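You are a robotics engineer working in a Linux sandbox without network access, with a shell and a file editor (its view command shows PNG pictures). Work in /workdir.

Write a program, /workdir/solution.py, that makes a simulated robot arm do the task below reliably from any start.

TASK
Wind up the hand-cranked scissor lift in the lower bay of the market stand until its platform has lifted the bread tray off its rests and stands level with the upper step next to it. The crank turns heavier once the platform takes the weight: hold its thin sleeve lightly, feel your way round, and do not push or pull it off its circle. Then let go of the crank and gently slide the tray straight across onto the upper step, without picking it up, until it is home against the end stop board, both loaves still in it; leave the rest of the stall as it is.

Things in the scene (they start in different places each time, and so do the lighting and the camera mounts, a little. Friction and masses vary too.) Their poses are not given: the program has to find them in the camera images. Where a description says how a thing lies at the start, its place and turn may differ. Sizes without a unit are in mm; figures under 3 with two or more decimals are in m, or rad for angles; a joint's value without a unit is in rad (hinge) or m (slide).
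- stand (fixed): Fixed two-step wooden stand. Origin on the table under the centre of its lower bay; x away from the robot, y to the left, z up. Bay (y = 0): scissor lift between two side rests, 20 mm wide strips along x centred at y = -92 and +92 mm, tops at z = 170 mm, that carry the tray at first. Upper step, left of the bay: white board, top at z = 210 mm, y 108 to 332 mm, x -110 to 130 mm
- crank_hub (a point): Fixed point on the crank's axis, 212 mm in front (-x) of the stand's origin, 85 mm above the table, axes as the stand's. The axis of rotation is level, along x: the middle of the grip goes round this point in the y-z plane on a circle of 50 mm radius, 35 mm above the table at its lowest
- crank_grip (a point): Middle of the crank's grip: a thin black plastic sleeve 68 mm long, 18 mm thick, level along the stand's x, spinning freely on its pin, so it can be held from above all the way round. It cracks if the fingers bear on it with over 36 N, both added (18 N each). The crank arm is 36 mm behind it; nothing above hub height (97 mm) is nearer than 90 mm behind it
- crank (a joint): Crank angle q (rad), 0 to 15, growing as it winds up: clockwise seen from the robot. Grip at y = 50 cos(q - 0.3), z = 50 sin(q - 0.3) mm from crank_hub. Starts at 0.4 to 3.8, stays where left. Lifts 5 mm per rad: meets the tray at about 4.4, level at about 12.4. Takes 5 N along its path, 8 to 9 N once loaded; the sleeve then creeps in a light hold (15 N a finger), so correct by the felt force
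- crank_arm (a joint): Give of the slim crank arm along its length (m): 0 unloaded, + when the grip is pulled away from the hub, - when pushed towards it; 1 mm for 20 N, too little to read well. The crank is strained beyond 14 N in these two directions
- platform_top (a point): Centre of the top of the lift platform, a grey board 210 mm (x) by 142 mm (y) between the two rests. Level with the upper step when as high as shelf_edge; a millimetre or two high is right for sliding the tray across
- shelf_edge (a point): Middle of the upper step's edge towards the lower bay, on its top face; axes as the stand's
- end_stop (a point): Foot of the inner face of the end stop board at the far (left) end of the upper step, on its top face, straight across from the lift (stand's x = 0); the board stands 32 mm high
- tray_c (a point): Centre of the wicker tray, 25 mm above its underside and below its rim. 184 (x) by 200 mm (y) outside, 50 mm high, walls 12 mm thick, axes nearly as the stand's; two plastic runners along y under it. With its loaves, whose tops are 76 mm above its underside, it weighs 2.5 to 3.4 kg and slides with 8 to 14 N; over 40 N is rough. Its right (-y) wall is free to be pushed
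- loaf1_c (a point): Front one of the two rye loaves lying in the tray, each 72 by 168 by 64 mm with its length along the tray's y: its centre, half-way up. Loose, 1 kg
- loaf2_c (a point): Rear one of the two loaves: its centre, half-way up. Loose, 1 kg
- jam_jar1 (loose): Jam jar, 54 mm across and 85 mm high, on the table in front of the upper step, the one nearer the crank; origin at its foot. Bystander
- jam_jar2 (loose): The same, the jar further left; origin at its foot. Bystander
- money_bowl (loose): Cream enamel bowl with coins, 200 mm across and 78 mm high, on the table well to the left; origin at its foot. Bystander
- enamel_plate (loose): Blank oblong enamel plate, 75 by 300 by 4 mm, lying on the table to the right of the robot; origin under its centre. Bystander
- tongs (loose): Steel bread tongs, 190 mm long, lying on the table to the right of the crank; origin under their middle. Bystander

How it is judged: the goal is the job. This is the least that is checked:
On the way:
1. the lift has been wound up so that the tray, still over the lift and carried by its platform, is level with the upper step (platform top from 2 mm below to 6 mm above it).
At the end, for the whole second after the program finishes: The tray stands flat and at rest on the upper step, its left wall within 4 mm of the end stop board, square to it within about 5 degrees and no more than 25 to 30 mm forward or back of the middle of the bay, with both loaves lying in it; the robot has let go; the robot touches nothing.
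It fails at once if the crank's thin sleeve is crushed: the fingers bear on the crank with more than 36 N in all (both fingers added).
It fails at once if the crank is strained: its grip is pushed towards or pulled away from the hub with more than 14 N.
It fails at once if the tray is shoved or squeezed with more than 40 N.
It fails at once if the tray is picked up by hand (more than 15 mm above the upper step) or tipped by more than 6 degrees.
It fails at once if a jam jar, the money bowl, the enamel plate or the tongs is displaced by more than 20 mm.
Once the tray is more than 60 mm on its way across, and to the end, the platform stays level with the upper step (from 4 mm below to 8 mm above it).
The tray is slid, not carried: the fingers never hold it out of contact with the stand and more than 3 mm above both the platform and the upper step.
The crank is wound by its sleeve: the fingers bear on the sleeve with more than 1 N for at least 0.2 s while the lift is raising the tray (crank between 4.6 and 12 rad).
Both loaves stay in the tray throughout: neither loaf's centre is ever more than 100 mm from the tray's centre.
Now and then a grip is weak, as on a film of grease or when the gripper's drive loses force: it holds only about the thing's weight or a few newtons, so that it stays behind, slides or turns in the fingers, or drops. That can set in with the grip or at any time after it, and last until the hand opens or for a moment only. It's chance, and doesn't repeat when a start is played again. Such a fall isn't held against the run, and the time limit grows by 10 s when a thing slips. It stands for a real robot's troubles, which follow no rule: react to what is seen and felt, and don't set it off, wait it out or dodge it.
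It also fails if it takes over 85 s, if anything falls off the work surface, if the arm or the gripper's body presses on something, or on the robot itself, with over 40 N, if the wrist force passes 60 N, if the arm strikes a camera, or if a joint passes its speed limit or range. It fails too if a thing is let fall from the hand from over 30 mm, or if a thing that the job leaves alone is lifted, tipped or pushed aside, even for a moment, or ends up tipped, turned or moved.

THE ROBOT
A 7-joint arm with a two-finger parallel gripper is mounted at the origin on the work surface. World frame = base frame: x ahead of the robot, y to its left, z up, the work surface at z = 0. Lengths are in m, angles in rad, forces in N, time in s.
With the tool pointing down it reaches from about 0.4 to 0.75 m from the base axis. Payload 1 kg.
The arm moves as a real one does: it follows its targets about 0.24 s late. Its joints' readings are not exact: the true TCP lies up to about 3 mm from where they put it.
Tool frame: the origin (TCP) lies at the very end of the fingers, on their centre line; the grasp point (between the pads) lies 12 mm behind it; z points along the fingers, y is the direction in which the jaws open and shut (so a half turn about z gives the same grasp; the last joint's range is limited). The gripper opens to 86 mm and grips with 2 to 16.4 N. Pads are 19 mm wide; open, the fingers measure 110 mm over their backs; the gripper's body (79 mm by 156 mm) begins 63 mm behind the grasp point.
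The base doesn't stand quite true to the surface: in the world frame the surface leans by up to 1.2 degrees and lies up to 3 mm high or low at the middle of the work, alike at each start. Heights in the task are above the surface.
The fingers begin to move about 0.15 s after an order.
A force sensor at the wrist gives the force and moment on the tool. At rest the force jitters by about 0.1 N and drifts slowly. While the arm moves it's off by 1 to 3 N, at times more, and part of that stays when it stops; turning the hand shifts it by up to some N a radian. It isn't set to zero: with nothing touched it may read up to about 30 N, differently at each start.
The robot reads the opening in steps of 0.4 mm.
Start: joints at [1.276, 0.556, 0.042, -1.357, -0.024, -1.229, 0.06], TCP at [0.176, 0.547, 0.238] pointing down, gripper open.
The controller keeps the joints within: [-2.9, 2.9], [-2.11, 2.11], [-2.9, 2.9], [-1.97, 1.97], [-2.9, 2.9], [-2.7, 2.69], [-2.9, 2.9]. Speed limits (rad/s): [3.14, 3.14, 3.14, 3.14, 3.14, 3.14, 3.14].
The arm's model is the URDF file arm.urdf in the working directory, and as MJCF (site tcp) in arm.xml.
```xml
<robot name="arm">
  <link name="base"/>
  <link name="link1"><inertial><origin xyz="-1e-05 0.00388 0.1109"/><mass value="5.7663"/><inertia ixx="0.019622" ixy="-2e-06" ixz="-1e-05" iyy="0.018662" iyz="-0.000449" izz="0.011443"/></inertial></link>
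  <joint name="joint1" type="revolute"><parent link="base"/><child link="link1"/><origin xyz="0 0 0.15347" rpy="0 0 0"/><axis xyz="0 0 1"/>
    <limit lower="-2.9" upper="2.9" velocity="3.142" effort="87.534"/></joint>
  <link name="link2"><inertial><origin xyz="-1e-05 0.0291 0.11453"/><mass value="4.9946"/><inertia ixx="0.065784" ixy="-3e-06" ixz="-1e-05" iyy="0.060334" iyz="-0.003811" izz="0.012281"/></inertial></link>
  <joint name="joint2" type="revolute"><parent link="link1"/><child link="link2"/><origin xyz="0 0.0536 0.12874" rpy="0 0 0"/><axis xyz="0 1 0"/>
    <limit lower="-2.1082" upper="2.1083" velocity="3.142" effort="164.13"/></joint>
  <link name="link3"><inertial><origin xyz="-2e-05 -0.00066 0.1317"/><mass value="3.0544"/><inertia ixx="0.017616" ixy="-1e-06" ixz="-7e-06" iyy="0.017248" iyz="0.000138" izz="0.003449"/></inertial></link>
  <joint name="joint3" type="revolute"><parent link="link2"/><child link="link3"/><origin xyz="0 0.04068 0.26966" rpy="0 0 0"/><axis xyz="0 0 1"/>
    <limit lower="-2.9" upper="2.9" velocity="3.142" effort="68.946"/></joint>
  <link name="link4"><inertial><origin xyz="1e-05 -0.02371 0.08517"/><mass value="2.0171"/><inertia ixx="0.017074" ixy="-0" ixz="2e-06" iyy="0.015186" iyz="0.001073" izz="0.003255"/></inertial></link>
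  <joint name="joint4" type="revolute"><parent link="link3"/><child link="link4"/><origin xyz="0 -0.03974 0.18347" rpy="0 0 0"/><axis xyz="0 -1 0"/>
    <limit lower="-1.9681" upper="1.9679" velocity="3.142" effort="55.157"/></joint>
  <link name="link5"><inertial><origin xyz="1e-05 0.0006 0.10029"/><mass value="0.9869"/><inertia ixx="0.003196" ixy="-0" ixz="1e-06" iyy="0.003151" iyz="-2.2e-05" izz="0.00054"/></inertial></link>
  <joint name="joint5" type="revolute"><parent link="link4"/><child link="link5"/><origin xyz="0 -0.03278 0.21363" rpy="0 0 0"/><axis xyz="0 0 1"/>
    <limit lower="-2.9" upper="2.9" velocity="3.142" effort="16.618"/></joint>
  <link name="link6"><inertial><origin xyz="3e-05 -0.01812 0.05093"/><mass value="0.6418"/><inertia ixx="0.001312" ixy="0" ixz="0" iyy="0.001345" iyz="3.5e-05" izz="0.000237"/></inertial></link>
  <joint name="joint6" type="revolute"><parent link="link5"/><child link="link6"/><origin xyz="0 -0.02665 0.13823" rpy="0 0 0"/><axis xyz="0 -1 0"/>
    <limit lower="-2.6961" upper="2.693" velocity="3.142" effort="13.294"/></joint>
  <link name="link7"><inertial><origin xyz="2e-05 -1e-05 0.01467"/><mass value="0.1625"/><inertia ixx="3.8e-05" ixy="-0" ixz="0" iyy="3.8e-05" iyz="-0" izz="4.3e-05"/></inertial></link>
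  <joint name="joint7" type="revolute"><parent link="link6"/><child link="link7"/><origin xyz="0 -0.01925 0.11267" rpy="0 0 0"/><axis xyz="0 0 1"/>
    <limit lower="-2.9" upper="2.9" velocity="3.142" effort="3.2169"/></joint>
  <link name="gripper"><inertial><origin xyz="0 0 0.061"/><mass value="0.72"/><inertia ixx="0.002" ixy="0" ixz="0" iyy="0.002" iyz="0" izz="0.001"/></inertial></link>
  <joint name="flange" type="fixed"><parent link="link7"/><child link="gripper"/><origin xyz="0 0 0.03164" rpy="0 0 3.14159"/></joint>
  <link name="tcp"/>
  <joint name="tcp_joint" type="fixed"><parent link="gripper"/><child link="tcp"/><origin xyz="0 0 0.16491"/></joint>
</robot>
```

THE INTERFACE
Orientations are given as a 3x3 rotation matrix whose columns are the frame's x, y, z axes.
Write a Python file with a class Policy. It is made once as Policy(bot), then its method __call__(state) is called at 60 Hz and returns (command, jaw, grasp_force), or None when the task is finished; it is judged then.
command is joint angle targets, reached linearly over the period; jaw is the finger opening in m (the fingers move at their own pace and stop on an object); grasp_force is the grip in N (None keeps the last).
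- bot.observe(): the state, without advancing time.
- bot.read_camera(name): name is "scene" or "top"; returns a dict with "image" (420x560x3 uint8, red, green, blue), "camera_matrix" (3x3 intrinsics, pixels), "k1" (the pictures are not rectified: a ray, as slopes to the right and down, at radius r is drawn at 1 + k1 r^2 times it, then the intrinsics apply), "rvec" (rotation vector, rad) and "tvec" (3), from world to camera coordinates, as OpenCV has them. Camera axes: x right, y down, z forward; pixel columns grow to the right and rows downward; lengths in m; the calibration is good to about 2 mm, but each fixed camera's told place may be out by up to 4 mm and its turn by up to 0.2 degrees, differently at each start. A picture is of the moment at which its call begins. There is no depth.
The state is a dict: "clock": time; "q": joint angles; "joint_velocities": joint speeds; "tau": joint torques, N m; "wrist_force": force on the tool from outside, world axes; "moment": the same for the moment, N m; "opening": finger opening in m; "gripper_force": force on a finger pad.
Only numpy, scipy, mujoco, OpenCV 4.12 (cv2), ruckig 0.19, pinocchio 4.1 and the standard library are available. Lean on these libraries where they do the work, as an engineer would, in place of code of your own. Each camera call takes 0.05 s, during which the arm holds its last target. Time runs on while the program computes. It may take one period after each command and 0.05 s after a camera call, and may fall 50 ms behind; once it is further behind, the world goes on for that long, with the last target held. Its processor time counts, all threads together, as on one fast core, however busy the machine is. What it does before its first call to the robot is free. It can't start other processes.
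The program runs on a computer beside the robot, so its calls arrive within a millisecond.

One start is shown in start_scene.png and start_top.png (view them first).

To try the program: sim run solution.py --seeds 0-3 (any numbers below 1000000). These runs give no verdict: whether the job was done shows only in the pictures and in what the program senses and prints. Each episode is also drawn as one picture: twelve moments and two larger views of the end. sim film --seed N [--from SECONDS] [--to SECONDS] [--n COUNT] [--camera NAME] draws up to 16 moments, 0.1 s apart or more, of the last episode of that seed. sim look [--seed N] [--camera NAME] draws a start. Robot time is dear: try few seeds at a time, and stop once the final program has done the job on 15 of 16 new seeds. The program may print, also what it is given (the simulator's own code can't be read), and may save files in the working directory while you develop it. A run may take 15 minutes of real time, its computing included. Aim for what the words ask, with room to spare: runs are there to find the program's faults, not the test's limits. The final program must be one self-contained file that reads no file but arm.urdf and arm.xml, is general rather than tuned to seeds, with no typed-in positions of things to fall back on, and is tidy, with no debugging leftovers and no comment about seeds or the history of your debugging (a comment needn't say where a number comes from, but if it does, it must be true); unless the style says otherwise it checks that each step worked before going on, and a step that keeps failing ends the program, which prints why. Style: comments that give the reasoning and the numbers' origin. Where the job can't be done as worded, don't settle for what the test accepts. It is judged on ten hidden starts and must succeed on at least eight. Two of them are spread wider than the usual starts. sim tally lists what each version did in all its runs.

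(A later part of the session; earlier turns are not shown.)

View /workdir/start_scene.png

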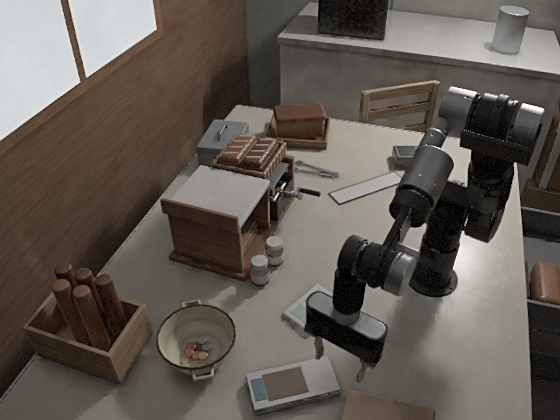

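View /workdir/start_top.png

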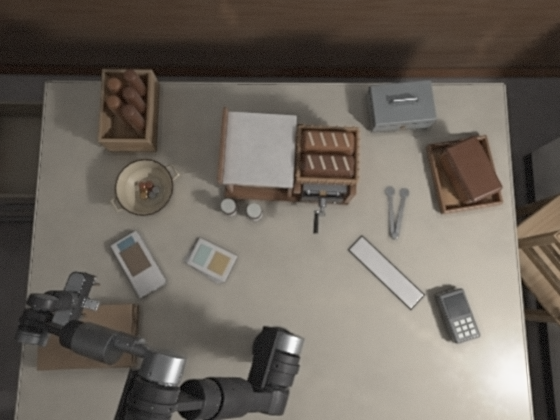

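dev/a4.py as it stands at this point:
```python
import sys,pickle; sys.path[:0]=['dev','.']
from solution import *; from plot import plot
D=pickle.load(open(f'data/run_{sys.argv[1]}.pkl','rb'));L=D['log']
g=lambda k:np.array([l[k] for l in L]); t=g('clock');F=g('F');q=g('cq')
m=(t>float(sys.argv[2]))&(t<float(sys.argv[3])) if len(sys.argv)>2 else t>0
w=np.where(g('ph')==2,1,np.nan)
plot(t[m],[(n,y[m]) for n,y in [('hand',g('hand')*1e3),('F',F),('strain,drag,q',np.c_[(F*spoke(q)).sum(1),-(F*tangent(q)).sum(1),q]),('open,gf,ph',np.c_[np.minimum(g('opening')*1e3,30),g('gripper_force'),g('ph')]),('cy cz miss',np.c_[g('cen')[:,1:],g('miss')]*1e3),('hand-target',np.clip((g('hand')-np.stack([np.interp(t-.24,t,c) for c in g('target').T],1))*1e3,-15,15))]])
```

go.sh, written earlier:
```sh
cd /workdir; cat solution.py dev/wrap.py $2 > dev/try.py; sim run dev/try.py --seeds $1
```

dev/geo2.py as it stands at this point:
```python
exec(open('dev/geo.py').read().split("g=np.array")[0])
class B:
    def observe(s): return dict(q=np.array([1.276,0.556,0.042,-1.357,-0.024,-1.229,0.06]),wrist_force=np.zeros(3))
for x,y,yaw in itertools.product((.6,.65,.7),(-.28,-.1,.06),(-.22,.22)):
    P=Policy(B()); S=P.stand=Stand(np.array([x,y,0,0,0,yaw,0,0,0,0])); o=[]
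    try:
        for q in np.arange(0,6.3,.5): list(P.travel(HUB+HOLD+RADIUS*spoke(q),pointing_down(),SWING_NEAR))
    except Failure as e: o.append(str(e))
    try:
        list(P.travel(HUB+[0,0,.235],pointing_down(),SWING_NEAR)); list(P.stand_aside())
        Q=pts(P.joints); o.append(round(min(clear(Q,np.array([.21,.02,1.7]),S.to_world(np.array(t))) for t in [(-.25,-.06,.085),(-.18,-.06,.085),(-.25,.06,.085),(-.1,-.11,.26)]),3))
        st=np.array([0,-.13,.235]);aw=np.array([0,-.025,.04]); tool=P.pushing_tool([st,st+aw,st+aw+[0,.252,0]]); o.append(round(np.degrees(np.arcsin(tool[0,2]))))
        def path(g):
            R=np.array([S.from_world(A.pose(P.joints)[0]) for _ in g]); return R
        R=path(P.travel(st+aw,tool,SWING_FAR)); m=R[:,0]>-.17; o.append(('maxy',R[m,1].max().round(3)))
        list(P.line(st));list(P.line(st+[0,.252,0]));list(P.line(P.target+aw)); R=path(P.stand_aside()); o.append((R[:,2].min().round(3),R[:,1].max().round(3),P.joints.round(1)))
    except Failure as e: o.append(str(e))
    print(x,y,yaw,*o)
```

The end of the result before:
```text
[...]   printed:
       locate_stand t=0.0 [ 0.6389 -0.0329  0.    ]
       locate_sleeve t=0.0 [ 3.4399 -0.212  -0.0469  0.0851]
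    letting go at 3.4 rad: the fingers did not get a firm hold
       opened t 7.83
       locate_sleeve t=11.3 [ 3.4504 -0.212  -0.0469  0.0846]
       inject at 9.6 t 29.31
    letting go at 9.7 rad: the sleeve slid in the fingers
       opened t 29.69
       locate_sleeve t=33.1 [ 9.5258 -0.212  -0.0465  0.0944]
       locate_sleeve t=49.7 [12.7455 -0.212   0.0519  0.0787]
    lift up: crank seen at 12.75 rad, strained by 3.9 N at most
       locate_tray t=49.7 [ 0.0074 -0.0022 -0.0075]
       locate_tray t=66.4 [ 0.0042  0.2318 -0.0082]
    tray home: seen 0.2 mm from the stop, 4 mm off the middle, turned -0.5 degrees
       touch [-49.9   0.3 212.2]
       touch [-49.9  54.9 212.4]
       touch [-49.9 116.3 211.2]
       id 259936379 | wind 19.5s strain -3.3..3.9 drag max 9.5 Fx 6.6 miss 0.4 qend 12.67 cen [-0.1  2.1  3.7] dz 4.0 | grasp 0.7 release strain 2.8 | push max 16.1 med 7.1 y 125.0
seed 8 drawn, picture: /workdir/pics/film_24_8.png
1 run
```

```bash
cd /workdir; sed -n '/^# -.* the arm/,$p' solution.py; awk 'length>120' solution.py
```

```text
# ---------------------------------------------------------------------------- the arm

class Arm:
    """Kinematics, and how the servos yield."""

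    # Measured: each joint's servo gain and the spring between it and its link (N m/rad), and its
    # dry friction (N m).  Under load the servos stop integrating, so both load and friction
    # show as position error: up to 15 mm at the fingers.
    GAIN = np.array([1150, 2300, 1000, 750, 390, 380, 90])
    SPRING = np.array([1440, 2900, 1200, 1000, 340, 300, 1000])
    FRICTION = np.array([3.9, 10.5, 4.2, 3.1, 1.05, 0.7, 0.15])
    SOLVED = [0, 1, 3, 4, 5, 6]     # joint 3 is set by hand, as the swing of the elbow

    def __init__(self):
        self.model = mujoco.MjModel.from_xml_path("arm.xml")
        self.data = mujoco.MjData(self.model)

    def pose(self, joints):
        self.data.qpos[:] = joints
        mujoco.mj_kinematics(self.model, self.data)
        return self.data.site("tcp").xpos.copy(), self.data.site("tcp").xmat.reshape(3, 3).copy()

    def jacobian(self, joints):
        self.pose(joints)
        mujoco.mj_comPos(self.model, self.data)
        jac = np.zeros((6, 7))
        mujoco.mj_jacSite(self.model, self.data, jac[:3], jac[3:], self.model.site("tcp").id)
        return jac

    def joint_rates(self, joints, twist):
        rates = np.zeros(7)
        rates[self.SOLVED] = np.linalg.solve(self.jacobian(joints)[:, self.SOLVED], twist)
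        return rates

    def friction_now(self, state):
        """The friction that the servos of the moving joints lean on while the arm is at rest."""
        self.data.qpos[:] = state["q"]
        mujoco.mj_forward(self.model, self.data)
        excess = np.clip(state["tau"] - self.data.qfrc_bias, -self.FRICTION, self.FRICTION)
        return excess * np.isin(range(7), self.SOLVED)

    def servo_error(self, joints, direction, load, leaning):
        """How far the joints fall behind when the hand moves in a world direction against load newtons."""
        torque = self.jacobian(joints)[:3].T @ (load * direction)
        # Friction changes sides as a joint reverses; 0.2 rad/m smooths that over about half a second.
        sense = np.tanh(self.joint_rates(joints, np.r_[direction, 0, 0, 0]) / 0.2)
        return (torque + self.FRICTION * sense - leaning) / self.GAIN + torque / self.SPRING

    def solve(self, position, rotation, swing, guess):
        joints = guess.copy()
        joints[2] = swing
        for _ in range(60):
            p, R = self.pose(joints)
            error = np.r_[position - p, Rotation.from_matrix(rotation @ R.T).as_rotvec()]
            if np.linalg.norm(error) < 1e-6:
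                # 0.02 rad are left for the servos' error.
                if (abs(joints) < self.model.jnt_range[:, 1] - 0.02).all():
                    return joints
                break
            step = self.joint_rates(joints, error)
            joints += step / max(1, abs(step).max() / 0.2)
        raise Failure(f"the arm cannot reach {position.round(3)}")


class Circle:
    """The circle the hand goes round while it holds the sleeve, learnt from the joints' readings.

    A Kalman filter on its centre.  The first guess is sure along the spoke and doubtful across
    it; later the centre can only wander up or down, as the sleeve creeps between the pads.
    """

    STIFFNESS = 12000       # N/m, measured: crank arm and fingers together

    def __init__(self, hand, q):
        self.q = q
        self.centre = hand - RADIUS * spoke(q)
        self.first_centre = self.centre.copy()
        self.cov = 0.004 ** 2 * np.outer(tangent(q), tangent(q)) + 0.0005 ** 2 * np.diag([0, 1, 1])
        self.miss = 0.0         # how far the hand is off the circle, beyond what the force explains
        self.slid = 0.0         # how far it has lately gone on without the crank's drag
        self.usual_drag = 0.8 * (DRAG_LOADED if q > Q_LOADED else DRAG_FREE)

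    def update(self, hand, force):
        q = crank_angle(hand - self.centre, self.q)
        turned, out = q - self.q, spoke(q)
        self.miss = (hand - self.centre) @ out + force @ out / self.STIFFNESS - RADIUS
        # Readings are weighed by the angle turned (0.4 mm for each 0.1 rad): standing still teaches nothing.
        self.cov += abs(turned) * np.diag([0, 0.0002, 0.0006]) ** 2
        gain = self.cov @ out / (out @ self.cov @ out + 0.0004 ** 2 * 0.1 / max(abs(turned), 1e-6))
        self.centre += gain * self.miss
        self.cov -= np.outer(gain, out @ self.cov)
        self.q = crank_angle(hand - self.centre, q)

        # At the sides of the circle a slip runs along it and hardly shows as a miss.  But a
        # crank that follows resists, so there the drag tells.
        drag = -force @ tangent(q)
        if drag < 0.6 * self.usual_drag:
            self.slid = max(0.0, self.slid + turned * RADIUS)
        else:
            self.slid = max(0.0, self.slid - abs(turned) * RADIUS)
            self.usual_drag += (drag - self.usual_drag) * abs(turned) / 0.5

    def slipping(self):
        """A sound hold misses by under 0.5 mm and its centre settles within about 5 mm (measured)."""
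        return abs(self.miss) > 0.002 or self.slid > 0.004 or abs(self.centre - self.first_centre)[2] > 0.009


# ---------------------------------------------------------------------------- the job

class Policy:
    """The job is a generator, advanced once a period; each step leaves its orders in the attributes."""

    def __init__(self, bot):
        self.bot, self.arm = bot, Arm()
        self.state = bot.observe()
        self.stand = None
        self.joints = self.state["q"].copy()
        self.lead = np.zeros(7)                 # added to the joints to make up for the servos' yield
        self.target = self.tool = self.swing = None
        self.jaw, self.grip = JAW_OPEN, GRIP_SEEK
        self.felt = self.state["wrist_force"].copy()
        self.zero = self.felt.copy()
        self.peak_strain = 0.0
        self.script = self.job()

    def __call__(self, state):
        self.state = state
        self.felt += (state["wrist_force"] - self.felt) * 0.4      # smoothed over about 0.04 s
        try:
            next(self.script)
        except StopIteration:
            return None
        return self.joints + self.lead, self.jaw, self.grip

    def job(self):
        try:
            self.stand = yield from self.look(locate_stand)
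            yield from self.raise_lift()
            yield from self.slide_tray()
        except Failure as failure:
            print(f"stopped: {failure}")

    # ---- senses

    @property
    def hand(self):
        return self.stand.from_world(self.arm.pose(self.state["q"])[0])

    @property
    def force(self):
        return (self.felt - self.zero) @ self.stand.R

    def tare(self):
        """Zero the wrist sensor once the arm has caught up; nothing may be touched."""
        yield from self.wait(LAG + 0.15)
        readings = []
        for _ in range(12):
            readings.append(self.state["wrist_force"])
            yield
        self.zero = np.mean(readings, 0)

    def look(self, locate):
        """Run locate on fresh pictures, up to three times."""
        for tries_left in (2, 1, 0):
            try:
                return locate({name: View(self.bot.read_camera(name)) for name in ("top", "scene")})
            except Failure:
                if not tries_left:
                    raise
            yield from self.wait(0.3)

    # ---- moves

    def wait(self, duration):
        for _ in range(round(duration / DT)):
            yield

    def solve(self, target, tool, swing):
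        return self.arm.solve(self.stand.to_world(target), self.stand.R @ tool, swing, self.joints)

    def aim(self, target):
        self.target, self.joints = target, self.solve(target, self.tool, self.swing)

    def travel(self, target, tool, swing):
        """Joint-space move through free air, at up to 1.5 rad/s (a ramp peaks at 1.875 times its mean)."""
        start, end = self.joints, self.solve(target, tool, swing)
        for u in ramp(max(0.6, 1.875 * abs(end - start).max() / 1.5)):
            self.joints = start + u * (end - start)
            yield
        self.target, self.tool, self.swing = target, tool, swing

    def line(self, target, speed=0.2, guard=None):
        """Straight move at the given mean speed.  Returns False if it met more than guard newtons."""
        start = self.target
        for u in ramp(max(0.5, np.linalg.norm(target - start) / speed)):
            self.aim(start + u * (target - start))
            yield
            if guard and np.linalg.norm(self.force) > guard:
                self.aim(self.hand)
                return False
        return True

    def stand_aside(self):
        """Wait 0.6 rad to the right of the crank, where the arm hides neither it nor the tray."""
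        x, y, _ = self.stand.to_world(HUB)
        bearing = np.arctan2(y, x) - 0.6
        world = np.array([0.52 * np.cos(bearing), 0.52 * np.sin(bearing), CLEAR_Z])
        yield from self.travel(self.stand.from_world(world), self.tool, SWING_FAR)
        yield from self.wait(LAG)

    # ---- the crank

    def raise_lift(self):
        """Look, take hold, wind, let go, until a look finds the crank at its goal."""
        low, high = Q_START[0] - 0.2, Q_START[1] + 0.2
        for attempt in range(6):
            q, sleeve = yield from self.look(lambda views: locate_sleeve(views, self.stand, low, high))
            height = (q - Q_LEVEL) * LIFT_PER_RAD
            if height > 0.004:
                raise Failure(f"the lift is {1000 * height:.1f} mm too high")
            if height > 0.0005:
                print(f"lift up: crank seen at {q:.2f} rad, strained by {self.peak_strain:.1f} N at most")
                return
            if attempt == 5:
                raise Failure(f"five holds wound the crank only to {q:.1f} rad")
            trouble = yield from self.take_sleeve(sleeve)
            if not trouble:
                q, trouble = yield from self.wind(q)
            if trouble:
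                print(f"letting go at {q:.1f} rad: {trouble}")
            yield from self.let_go()
            yield from self.stand_aside()
            # The hand has counted the turns; the cameras say where on the turn the crank stayed.
            low, high = q - 1.5, q + 1.0

    def take_sleeve(self, sleeve):
        """Close on the sleeve from above.  Returns what went wrong, or None."""
        hold = sleeve + HOLD
        if self.hand[2] < CLEAR_Z - 0.02:
            tool = self.stand.R.T @ self.arm.pose(self.joints)[1]
            yield from self.travel(np.r_[self.hand[:2], CLEAR_Z], tool, self.joints[2])
        self.jaw = JAW_OPEN
        yield from self.travel(np.r_[hold[:2], CLEAR_Z], pointing_down(), SWING_NEAR)
        yield from self.line(hold + 0.035 * EZ)
        yield from self.tare()
        if not (yield from self.line(hold, speed=0.04, guard=4.0)):
            return "the fingers met something on the way down"
        # One finger arrives first.  So close gently and give way until the sleeve is centred,
        # and only then grip harder.
        for _ in range(round(3 / DT)):
            self.jaw = max(0.0, self.jaw - 0.04 * DT)
            self.aim(self.target + GIVE * self.force * [0.5, 1, 0.5] * DT)
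            yield
            if self.state["opening"] < SLEEVE_THICK - 0.004:
                return "the fingers closed on nothing"
            if self.state["opening"] < SLEEVE_THICK + 0.001:
                self.grip = min(GRIP_HOLD, self.grip + 30 * DT)
                if self.grip == GRIP_HOLD and self.state["gripper_force"] > 0.9 * GRIP_HOLD:
                    return None
        return "the fingers did not get a firm hold"

    def wind(self, q):
        """Turn the crank from q to its goal.  Returns the angle reached and any trouble.

        The hand moves along the tangent at its measured place on the circle, and gives way to
        whatever force is felt along the spoke and the axis.
        """
        circle = Circle(self.hand, q)
        began, rate = self.state["clock"], 0.0
        last_give, last_error = np.zeros(3), np.zeros(7)
        leaning = self.arm.friction_now(self.state)
        while True:
            force, elapsed = self.force, self.state["clock"] - began
            circle.update(self.hand, force)
            q = circle.q
            ahead = q + rate * LAG      # where the crank will be when this order takes effect
            strain, drag = force @ spoke(q), -force @ tangent(q)
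            self.peak_strain = max(self.peak_strain, abs(strain))
            if ahead > Q_GOAL:
                return q, None
            if abs(self.state["opening"] - SLEEVE_THICK) > 0.002 or self.state["gripper_force"] < 0.6 * GRIP_HOLD:
                return q, "the grip gave way"
            if circle.slipping():
                return q, "the sleeve slid in the fingers"
            if abs(strain) > 10 or drag > 2 * DRAG_LOADED or elapsed > 50:     # it is strained at 14 N
                return q, "the crank binds"

            # Slow down for the goal, and while the strain is high so that giving way catches up.
            wanted = min(WIND_RATE * np.clip((7 - abs(strain)) / 4, 0.1, 1), 0.1 + Q_GOAL - q)
            rate += np.clip(wanted - rate, -3 * DT, 0.5 * DT)
            give = GIVE * (strain * spoke(q) + 0.5 * force[0] * EX)
            # Giving way 0.1 s ahead of time wins back part of the arm's lag.
            self.aim(self.target + (rate * RADIUS * tangent(ahead) + give) * DT + 0.1 * (give - last_give))

            # Lead the joints by the error the servos are about to make.  Under the free crank's
            # light load they still integrate part of the time, so there half is enough.
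            loaded = np.clip((ahead - Q_LOADED) / 0.2 + 0.5, 0, 1)
            load = DRAG_FREE + loaded * (DRAG_LOADED - DRAG_FREE)
            error = min(1.0, elapsed) * self.arm.servo_error(self.joints, self.stand.R @ tangent(ahead), load, leaning)
            self.lead += (0.5 + 0.5 * loaded) * (error - last_error)
            last_give, last_error = give, error
            yield

    def let_go(self):
        """Open, drop the lead so that the hand does not spring on, and lift clear."""
        self.lead = np.zeros(7)
        self.aim(self.hand)
        self.jaw = JAW_OPEN
        yield from self.wait(0.5)
        self.grip = GRIP_SEEK
        if self.state["opening"] < SLEEVE_THICK + 0.01:
            yield from self.wait(1.0)
            if self.state["opening"] < SLEEVE_THICK + 0.01:
                raise Failure("the fingers do not open")
        yield from self.line(np.r_[self.target[:2], CLEAR_Z])

    # ---- the tray

    def slide_tray(self):
        """Push the tray home, and look whether it got there."""
        home = STEP_Y[1] - TRAY_HALF[1]
        tray = yield from self.look(lambda views: locate_tray(views, self.stand, 0.0))
        for _ in range(2):
            yield from self.push(tray, home)
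            yield from self.stand_aside()
            tray = yield from self.look(lambda views: locate_tray(views, self.stand, home))
            x, gap, turn = 1000 * tray[0], 1000 * (home - tray[1]), np.degrees(tray[2])
            seen = f"{gap:.1f} mm from the stop, {x:.0f} mm off the middle, turned {turn:.1f} degrees"
            if abs(gap) < 3 and abs(x) < 22 and abs(turn) < 4:      # just inside the task's limits
                print(f"tray home: seen {seen}")
                return
        raise Failure(f"after two pushes the tray is {seen}")

    def pushing_tool(self, points):
        """Jaws along x, leaning back just enough to reach the points with the elbow still bent."""
        for lean in np.radians(np.arange(0, 15, 2)):
            tool = pointing_down(-np.pi / 2, lean)
            try:
                if all(self.solve(point, tool, SWING_FAR)[3] < -0.35 for point in points):
                    return tool
            except Failure:
                continue
        raise Failure("the tray is out of reach")

    def push(self, tray, home):
        """Push the tray's right wall with both fingers, spread so that it cannot slew, up to the stop."""
        # The finger tips are half-way up the wall, so the gripper's body passes 24 mm over the
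        # loaves; they start 20 mm short of it (the pads are 19 mm wide).
        touching = tray[1] - TRAY_HALF[1] - 0.0095
        start = np.array([tray[0], touching - 0.020, STEP_Z + TRAY_HEIGHT / 2])
        end = touching + home - tray[1]
        away = np.array([-0.030, -0.020, 0.030])    # the way in and out; towards the base, to save reach
        tool = self.pushing_tool([start, start + away, np.r_[start[0], end, start[2]] + away])
        self.jaw = 0.084
        yield from self.travel(start + away, tool, SWING_FAR)
        yield from self.tare()
        if not (yield from self.line(start, speed=0.06, guard=8.0)):
            yield from self.line(start + away)
            raise Failure("the fingers met something beside the tray")

        speed, sliding, trouble = 0.0, [], None
        while True:
            y, push = self.hand[1], -self.force[1]
            if touching + 0.02 < y < end - 0.02:
                sliding.append(push)
            # Home is 7 N more than sliding took (14 N at most, if it has not slid yet).
            near_end = y > end - 0.02
            limit = (np.median(sliding[-60:]) if sliding else 14.0) + 7
            if near_end and push > limit:
                break
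            if np.linalg.norm(self.force) > 27:
                trouble = f"the tray jams {1000 * (end - y):.0f} mm short of the stop"
                break
            if y > end + 0.02:
                trouble = "the end stop was not felt"
                break
            # Slowly onto the wall and onto the stop, briskly between them.
            wanted = np.interp(y, [touching + 0.005, touching + 0.02], [0.015, 0.045])
            wanted = min(wanted, np.interp(y, [end - 0.035, end - 0.010], [0.045, 0.010]))
            speed += np.clip(wanted - speed, -0.2 * DT, 0.1 * DT)
            # Give way up and down while pushing, or the fingers' friction would lift the wall.
            give = 0.5 * GIVE * self.force[2] * EZ if push > 3 else 0
            self.aim(self.target + (speed * EY + give) * DT)
            yield
        yield from self.line(np.r_[start[0], self.hand[1] - 0.015, self.target[2]], speed=0.04)
        yield from self.line(self.target + away, speed=0.08)
        if trouble:
            raise Failure(trouble)
```

```bash
cd /workdir; python - <<'E'
s=open('solution.py').read()
def rep(a,b,n=1):
    global s
    assert s.count(a)==n,a
    s=s.replace(a,b)
rep('''    # Measured: each joint's servo gain and the spring between it and its link (N m/rad), and its
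    # dry friction (N m).  Under load the servos stop integrating, so both load and friction
    # show as position error: up to 15 mm at the fingers.''','''    # Measured, roughly: each joint's servo gain, the spring between it and its link (N m/rad; none
    # showed in joint 7), and its dry friction (N m).  Under load the servos stop integrating, so
    # both load and friction show as position error: up to 15 mm at the fingers.''')
rep("340, 300, 1000])","340, 300, np.inf])")
rep('''        self.jaw = JAW_OPEN
        yield from self.wait(0.5)
        self.grip = GRIP_SEEK
''','''        self.jaw, self.grip = JAW_OPEN, GRIP_SEEK
        yield from self.wait(0.5)
''')
rep('''        if self.hand[2] < CLEAR_Z - 0.02:
''','''        if self.hand[2] < CLEAR_Z - 0.02:       # rise first: the way may cross the step's corner
''')
rep('''            if height > 0.004:
''','''            # Well inside the -2 to +6 mm allowed, and never low, or the runners would catch on the step.
            if height > 0.004:
''')
rep('''            if np.linalg.norm(self.force) > 27:
''','''            if np.linalg.norm(self.force) > 27:     # twice the heaviest slide; 40 N is rough
''')
open('solution.py','w').write(s)
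E
sed -i 's/aw=np.array(\[0,-.025,.04\])/aw=np.array([-.03,-.02,.03])/' dev/geo2.py; python dev/geo2.py | cut -c1-75 | grep -v " 0 ("; sim run solution.py --seeds 100-105
```

```text
0.65 -0.28 0.22 0.222 10 ('maxy', np.float64(-0.15)) (np.float64(0.265), np
0.7 -0.28 -0.22 0.201 6 ('maxy', np.float64(-0.15)) (np.float64(0.265), np.
0.7 -0.28 0.22 0.234 the tray is out of reach
0.7 -0.1 0.22 0.189 2 ('maxy', np.float64(-0.15)) (np.float64(0.265), np.fl
seed 100: ran (46.73 s, 0.19 s of it while the program computed)
  peaks (forces smoothed over 0.04 s; joint_speed as a share of its limit): {'wrist_N': 14.47, 'joint_speed': 0.47}
  printed:
    lift up: crank seen at 12.67 rad, strained by 6.1 N at most
    tray home: seen -0.3 mm from the stop, 8 mm off the middle, turned 0.3 degrees
seed 101: ran (49.08 s, 0.39 s of it while the program computed)
  peaks (forces smoothed over 0.04 s; joint_speed as a share of its limit): {'wrist_N': 14.16, 'joint_speed': 0.47}
  printed:
    lift up: crank seen at 12.73 rad, strained by 5.0 N at most
    tray home: seen 1.0 mm from the stop, 0 mm off the middle, turned 0.1 degrees
seed 102: ran (46.48 s, 0.23 s of it while the program computed)
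  peaks (forces smoothed over 0.04 s; joint_speed as a share of its limit): {'wrist_N': 14.85, 'joint_speed': 0.46}
  printed:
    lift up: crank seen at 12.73 rad, strained by 4.8 N at most
    tray home: seen 0.1 mm from the stop, 3 mm off the middle, turned 1.5 degrees
seed 103: ran (52.44 s, 0.39 s of it while the program computed)
  peaks (forces smoothed over 0.04 s; joint_speed as a share of its limit): {'wrist_N': 16.48, 'joint_speed': 0.47}
  printed:
    lift up: crank seen at 12.75 rad, strained by 6.2 N at most
    tray home: seen -0.5 mm from the stop, 5 mm off the middle, turned -0.4 degrees
seed 104: ran (48.48 s, 0.44 s of it while the program computed)
  peaks (forces smoothed over 0.04 s; joint_speed as a share of its limit): {'wrist_N': 14.5, 'joint_speed': 0.46}
  printed:
    lift up: crank seen at 12.72 rad, strained by 3.4 N at most
    tray home: seen 0.1 mm from the stop, -3 mm off the middle, turned 0.1 degrees
seed 105: ran (47.42 s)
  peaks (forces smoothed over 0.04 s; joint_speed as a share of its limit): {'wrist_N': 14.3, 'joint_speed': 0.47}
  printed:
    lift up: crank seen at 12.70 rad, strained by 5.5 N at most
    tray home: seen -0.5 mm from the stop, 1 mm off the middle, turned -0.4 degrees
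seed 100 drawn, picture: /workdir/pics/film_30_100.png
seed 101 drawn, picture: /workdir/pics/film_30_101.png
seed 102 drawn, picture: /workdir/pics/film_30_102.png
seed 103 drawn, picture: /workdir/pics/film_30_103.png
seed 104 drawn, picture: /workdir/pics/film_30_104.png
seed 105 drawn, picture: /workdir/pics/film_30_105.png
6 run
```

```bash
cd /workdir; sim run solution.py --seeds 106-110
```

```text
seed 106: ran (53.28 s, 0.29 s of it while the program computed)
  peaks (forces smoothed over 0.04 s; joint_speed as a share of its limit): {'wrist_N': 14.75, 'joint_speed': 0.47}
  printed:
    lift up: crank seen at 12.73 rad, strained by 6.3 N at most
    tray home: seen -1.2 mm from the stop, 5 mm off the middle, turned 0.2 degrees
seed 107: ran (61.96 s, 0.28 s of it while the program computed)
  peaks (forces smoothed over 0.04 s; joint_speed as a share of its limit): {'wrist_N': 14.25, 'joint_speed': 0.47}
  printed:
    letting go at 1.6 rad: the crank binds
    lift up: crank seen at 12.73 rad, strained by 10.1 N at most
    tray home: seen -0.3 mm from the stop, 4 mm off the middle, turned -0.4 degrees
seed 108: ran (52.02 s, 0.12 s of it while the program computed)
  peaks (forces smoothed over 0.04 s; joint_speed as a share of its limit): {'wrist_N': 13.9, 'joint_speed': 0.46}
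  printed:
    lift up: crank seen at 12.72 rad, strained by 5.8 N at most
    tray home: seen -0.3 mm from the stop, -2 mm off the middle, turned -0.4 degrees
seed 109: ran (49.28 s, 0.21 s of it while the program computed)
  peaks (forces smoothed over 0.04 s; joint_speed as a share of its limit): {'wrist_N': 15.26, 'joint_speed': 0.46}
  printed:
    lift up: crank seen at 12.68 rad, strained by 4.2 N at most
    tray home: seen 0.1 mm from the stop, 1 mm off the middle, turned -0.2 degrees
seed 110: ran (46.98 s, 0.32 s of it while the program computed)
  peaks (forces smoothed over 0.04 s; joint_speed as a share of its limit): {'wrist_N': 15.17, 'joint_speed': 0.46}
  printed:
    lift up: crank seen at 12.70 rad, strained by 3.3 N at most
    tray home: seen -0.3 mm from the stop, -2 mm off the middle, turned 0.1 degrees
seed 106 drawn, picture: /workdir/pics/film_35_106.png
seed 107 drawn, picture: /workdir/pics/film_35_107.png
seed 108 drawn, picture: /workdir/pics/film_35_108.png
seed 109 drawn, picture: /workdir/pics/film_35_109.png
seed 110 drawn, picture: /workdir/pics/film_35_110.png
5 run
```

```bash
cd /workdir; cat > dev/short.py <<'E'

def INJECT(s,r,c):
    return None if s.state['clock']>15 else r
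E
sh dev/go.sh 107 dev/short.py; f=$(ls -t data/run_*|head -1); f=${f#data/run_}; python dev/a4.py ${f%.pkl} 4 12
```

View /workdir/pics/p.png

```text
seed 107: ran (16.31 s, 0.19 s of it while the program computed)
  peaks (forces smoothed over 0.04 s; joint_speed as a share of its limit): {'wrist_N': 11.34, 'joint_speed': 0.46}
  printed:
       locate_stand t=0.0 [ 0.635  -0.1627 -0.001 ]
       locate_sleeve t=0.0 [ 1.3572 -0.212   0.0266  0.1321]
    letting go at 1.6 rad: the crank binds
       locate_sleeve t=10.6 [ 1.5922 -0.212   0.0149  0.1372]
       id 3891860667 | wind 1.1s strain -9.9..3.6 drag max 6.4 Fx 2.8 miss 0.3 qend 1.57 cen [-0.2  3.4  3.6] dz 0.5 | grasp 3.4 release strain 10.1
seed 107 drawn, picture: /workdir/pics/film_36_107.png
1 run
```

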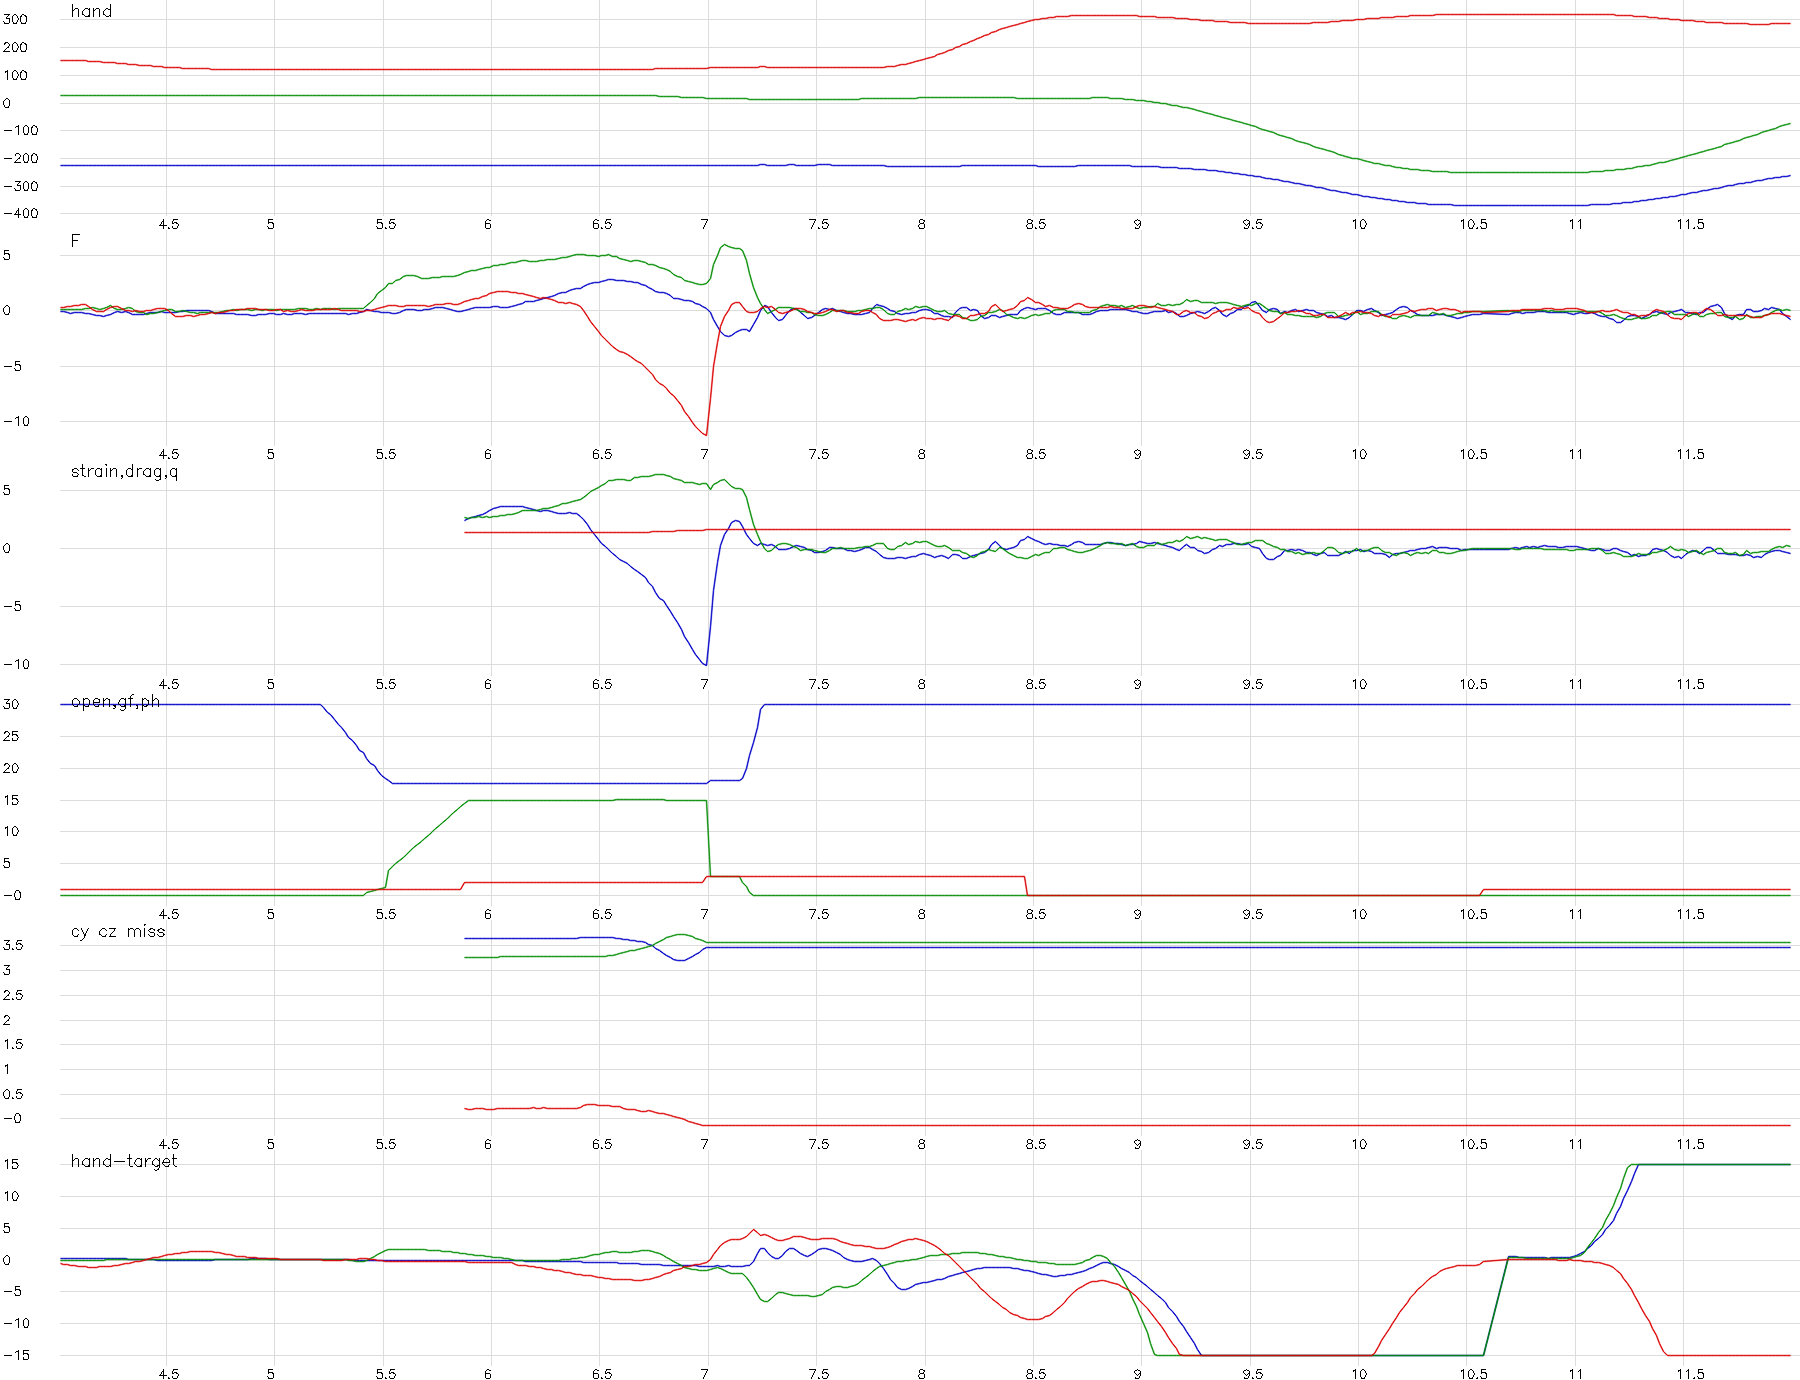

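```bash
cd /workdir; cp solution.py dev/v1.py; python - <<'E'
s=open('solution.py').read()
def rep(a,b,n=1):
    global s
    assert s.count(a)==n,a
    s=s.replace(a,b)
a=s.index("    def friction_now"); b=s.index("    def servo_error")
s=s[:a]+s[b:]
rep("direction, load, leaning):","direction, load):")
rep(" * sense - leaning)"," * sense)")
rep('''        last_give, last_error = np.zeros(3), np.zeros(7)
        leaning = self.arm.friction_now(self.state)
''','''        last_give, last_error = np.zeros(3), None
''')
a=s.index("            # Lead the joints by"); b=s.index("            last_give, last_error = give")
s=s[:a]+'''            # Lead the joints by each change in the error the servos are about to make.  Under the
            # free crank's light load they still integrate part of the time, so there half is enough.
            loaded = np.clip((ahead - Q_LOADED) / 0.2 + 0.5, 0, 1)
            load = DRAG_FREE + loaded * (DRAG_LOADED - DRAG_FREE)
            error = self.arm.servo_error(self.joints, self.stand.R @ tangent(ahead), load)
            if last_error is not None:
                self.lead += (0.5 + 0.5 * loaded) * (error - last_error)
'''+s[b:]
rep("-3 * DT, 0.5 * DT)","-3 * DT, 0.3 * DT)")
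rep('''            if self.state["opening"] < SLEEVE_THICK + 0.001:
''','''            centred = self.state["opening"] < SLEEVE_THICK + 0.001 and (abs(self.force[1]) < 1.5 or tick * DT > 2)
            if centred or self.grip > GRIP_SEEK:
''')
rep("for _ in range(round(3 / DT)):","for tick in range(round(3 / DT)):")
rep("until the sleeve is centred,\n        # and only then grip harder.","until the sleeve is centred\n        # (or 2 s have passed: the wrist's zero may be off), and only then grip harder.")
open('solution.py','w').write(s)
E
sed -i 's/>15/>12.5/' dev/short.py; sh dev/go.sh 107,7,2,106,4,5 dev/short.py | grep -v -e peaks -e drawn -e printed -e locate_stand
```

```text
seed 107: ran (13.82 s, 0.07 s of it while the program computed)
       locate_sleeve t=0.0 [ 1.3572 -0.212   0.0266  0.1321]
       id 3891860667 | wind 5.7s strain -6.5..5.8 drag max 5.9 Fx 3.2 miss 0.4 qend 3.37 cen [-0.2  5.3  2.7] dz 1.0 | grasp 4.8 release strain 3.0
seed 7: ran (13.82 s, 0.12 s of it while the program computed)
       locate_sleeve t=0.0 [ 1.1271 -0.212   0.0348  0.1229]
       id 2532395747 | wind 6.8s strain -5.0..3.8 drag max 6.3 Fx 6.3 miss 0.2 qend 3.83 cen [0.1 0.2 1.1] dz 0.4 | grasp 1.7 release strain 2.3
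seed 2: ran (13.82 s, 0.08 s of it while the program computed)
       locate_sleeve t=0.0 [ 1.5535 -0.212   0.0163  0.1346]
       id 3689304533 | wind 5.7s strain -4.7..4.5 drag max 5.8 Fx 4.9 miss 0.6 qend 3.87 cen [-0.  -2.6  2.6] dz 0.6 | grasp 4.7 release strain 1.7
seed 106: ran (13.81 s, 0.07 s of it while the program computed)
       locate_sleeve t=0.0 [ 0.5934 -0.212   0.0508  0.1004]
       id 1401080997 | wind 6.7s strain -6.5..4.2 drag max 6.6 Fx 4.9 miss 0.2 qend 3.06 cen [-0.1  2.2  2.9] dz 2.1 | grasp 0.6 release strain 1.8
seed 4: ran (13.82 s, 0.13 s of it while the program computed)
       locate_sleeve t=0.0 [ 2.68   -0.212  -0.0362  0.1195]
       id 3047102987 | wind 5.6s strain -3.0..3.3 drag max 8.4 Fx 4.0 miss 0.4 qend 5.12 cen [-0.1  0.   5.2] dz 5.1 | grasp 5.5 release strain 0.3
seed 5: ran (13.81 s, 0.07 s of it while the program computed)
       locate_sleeve t=0.0 [ 2.1965 -0.212  -0.017   0.1353]
       id 2154333836 | wind 5.7s strain -5.4..4.4 drag max 8.1 Fx 2.9 miss 0.6 qend 4.58 cen [ 0.1 -1.2  5.2] dz 2.3 | grasp 4.7 release strain 0.1
6 run
```

```bash
cd /workdir; python dev/a4.py 3891860667 4 12.5; mv pics/p.png pics/p2.png; python dev/a4.py 1401080997 4 12.5;python -c "
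import cv2,numpy as np
a,b=[cv2.imread(f'pics/p{k}.png') for k in ('2','')]
f=lambda a:np.vstack([a[230:920],a[1150:]])
cv2.imwrite('pics/p2.png',np.vstack([f(a),f(b)]))"
```

View /workdir/pics/p2.png

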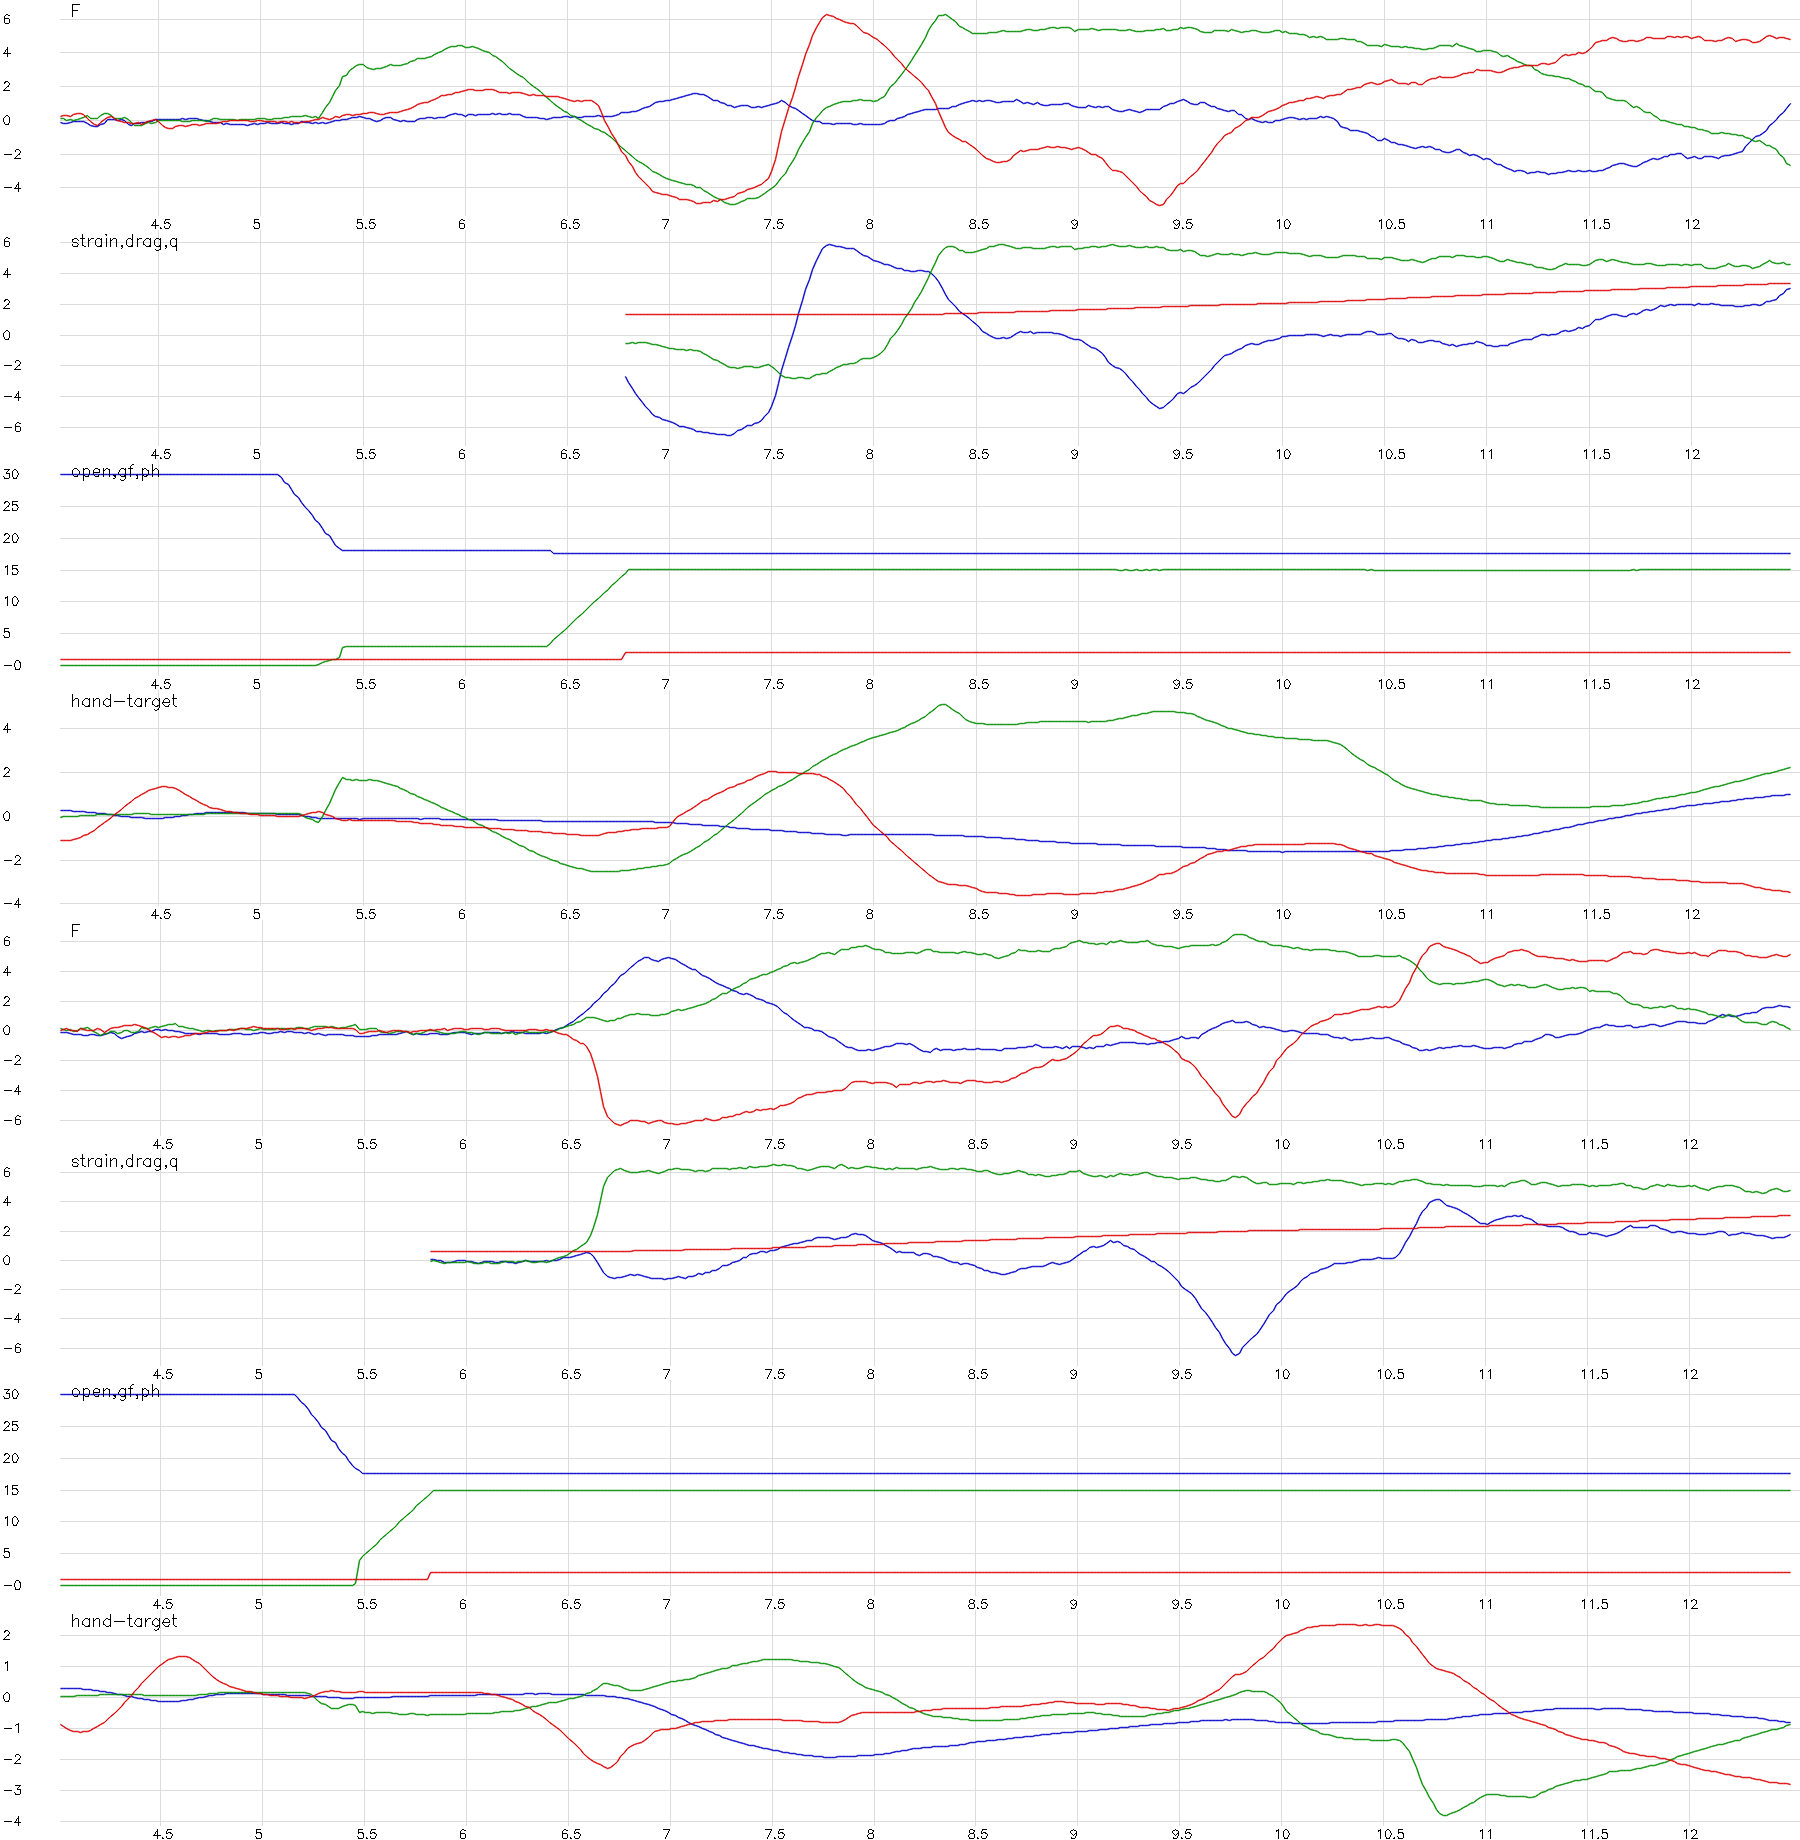

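```bash
cd /workdir; python - <<'E'
s=open('solution.py').read()
def rep(a,b,n=1):
    global s
    assert s.count(a)==n,a
    s=s.replace(a,b)
a=s.index("        # One finger arrives first."); b=s.index('        return "the fingers did not get a firm hold"')
s=s[:a]+'''        # One finger arrives first.  So close gently and let the fingers draw the hand sideways onto
        # the sleeve, with the target following it; grip harder only once it is centred.
        for _ in range(round(3 / DT)):
            self.jaw = max(0.0, self.jaw - 0.04 * DT)
            if self.state["gripper_force"] > 0.2:
                self.aim(np.array([hold[0], self.hand[1] + self.force[1] / Circle.STIFFNESS, hold[2]]))
            yield
            if self.state["opening"] < SLEEVE_THICK - 0.004:
                return "the fingers closed on nothing"
            if self.state["opening"] < SLEEVE_THICK + 0.001:
                self.grip = min(GRIP_HOLD, self.grip + 20 * DT)
                if self.grip == GRIP_HOLD and self.state["gripper_force"] > 0.9 * GRIP_HOLD:
                    return None
'''+s[b:]
a=s.index("            # Lead the joints by"); b=s.index("            last_give, last_error = give")
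s=s[:a]+'''            # Lead the joints by each change in the error the servos are about to make.  Where the
            # free crank runs up or down they are lightly loaded and still integrate: half is enough.
            loaded = np.clip((ahead - Q_LOADED) / 0.2 + 0.5, 0, 1)
            load = DRAG_FREE + loaded * (DRAG_LOADED - DRAG_FREE)
            error = self.arm.servo_error(self.joints, self.stand.R @ tangent(ahead), load)
            if last_error is not None:
                self.lead += (0.5 + 0.5 * max(loaded, tangent(ahead)[1] ** 2)) * (error - last_error)
'''+s[b:]
open('solution.py','w').write(s)
E
sh dev/go.sh 107,2,106,4,5 dev/short.py | grep -v -e peaks -e drawn -e printed -e locate_stand
```

```text
seed 107: ran (13.82 s, 0.08 s of it while the program computed)
       locate_sleeve t=0.0 [ 1.3572 -0.212   0.0266  0.1321]
       id 3891860667 | wind 6.5s strain -7.5..4.9 drag max 6.3 Fx 3.9 miss 0.5 qend 3.77 cen [-0.1  5.4  2.9] dz 1.0 | grasp 4.1 release strain 3.6
seed 2: ran (13.82 s, 0.12 s of it while the program computed)
       locate_sleeve t=0.0 [ 1.5535 -0.212   0.0163  0.1346]
       id 3689304533 | wind 6.6s strain -4.5..3.4 drag max 5.8 Fx 5.0 miss 0.4 qend 4.41 cen [ 0.  -2.5  2.6] dz 0.4 | grasp 4.1 release strain 1.2
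seed 106: ran (13.81 s, 0.07 s of it while the program computed)
       locate_sleeve t=0.0 [ 0.5934 -0.212   0.0508  0.1004]
       id 1401080997 | wind 6.5s strain -3.5..3.6 drag max 6.5 Fx 4.8 miss 0.2 qend 3.35 cen [0.  2.3 3. ] dz 2.2 | grasp 0.8 release strain 3.2
seed 4: ran (13.81 s, 0.11 s of it while the program computed)
       locate_sleeve t=0.0 [ 2.68   -0.212  -0.0362  0.1195]
       id 3047102987 | wind 6.5s strain -2.9..3.8 drag max 8.8 Fx 2.9 miss 0.3 qend 5.58 cen [ 0.  -0.   5.5] dz 5.1 | grasp 3.7 release strain 0.2
seed 5: ran (13.81 s, 0.06 s of it while the program computed)
       locate_sleeve t=0.0 [ 2.1965 -0.212  -0.017   0.1353]
       id 2154333836 | wind 6.7s strain -4.4..3.8 drag max 8.4 Fx 2.4 miss 0.3 qend 5.09 cen [ 0.1 -1.2  5.5] dz 2.2 | grasp 4.2 release strain 1.2
5 run
```

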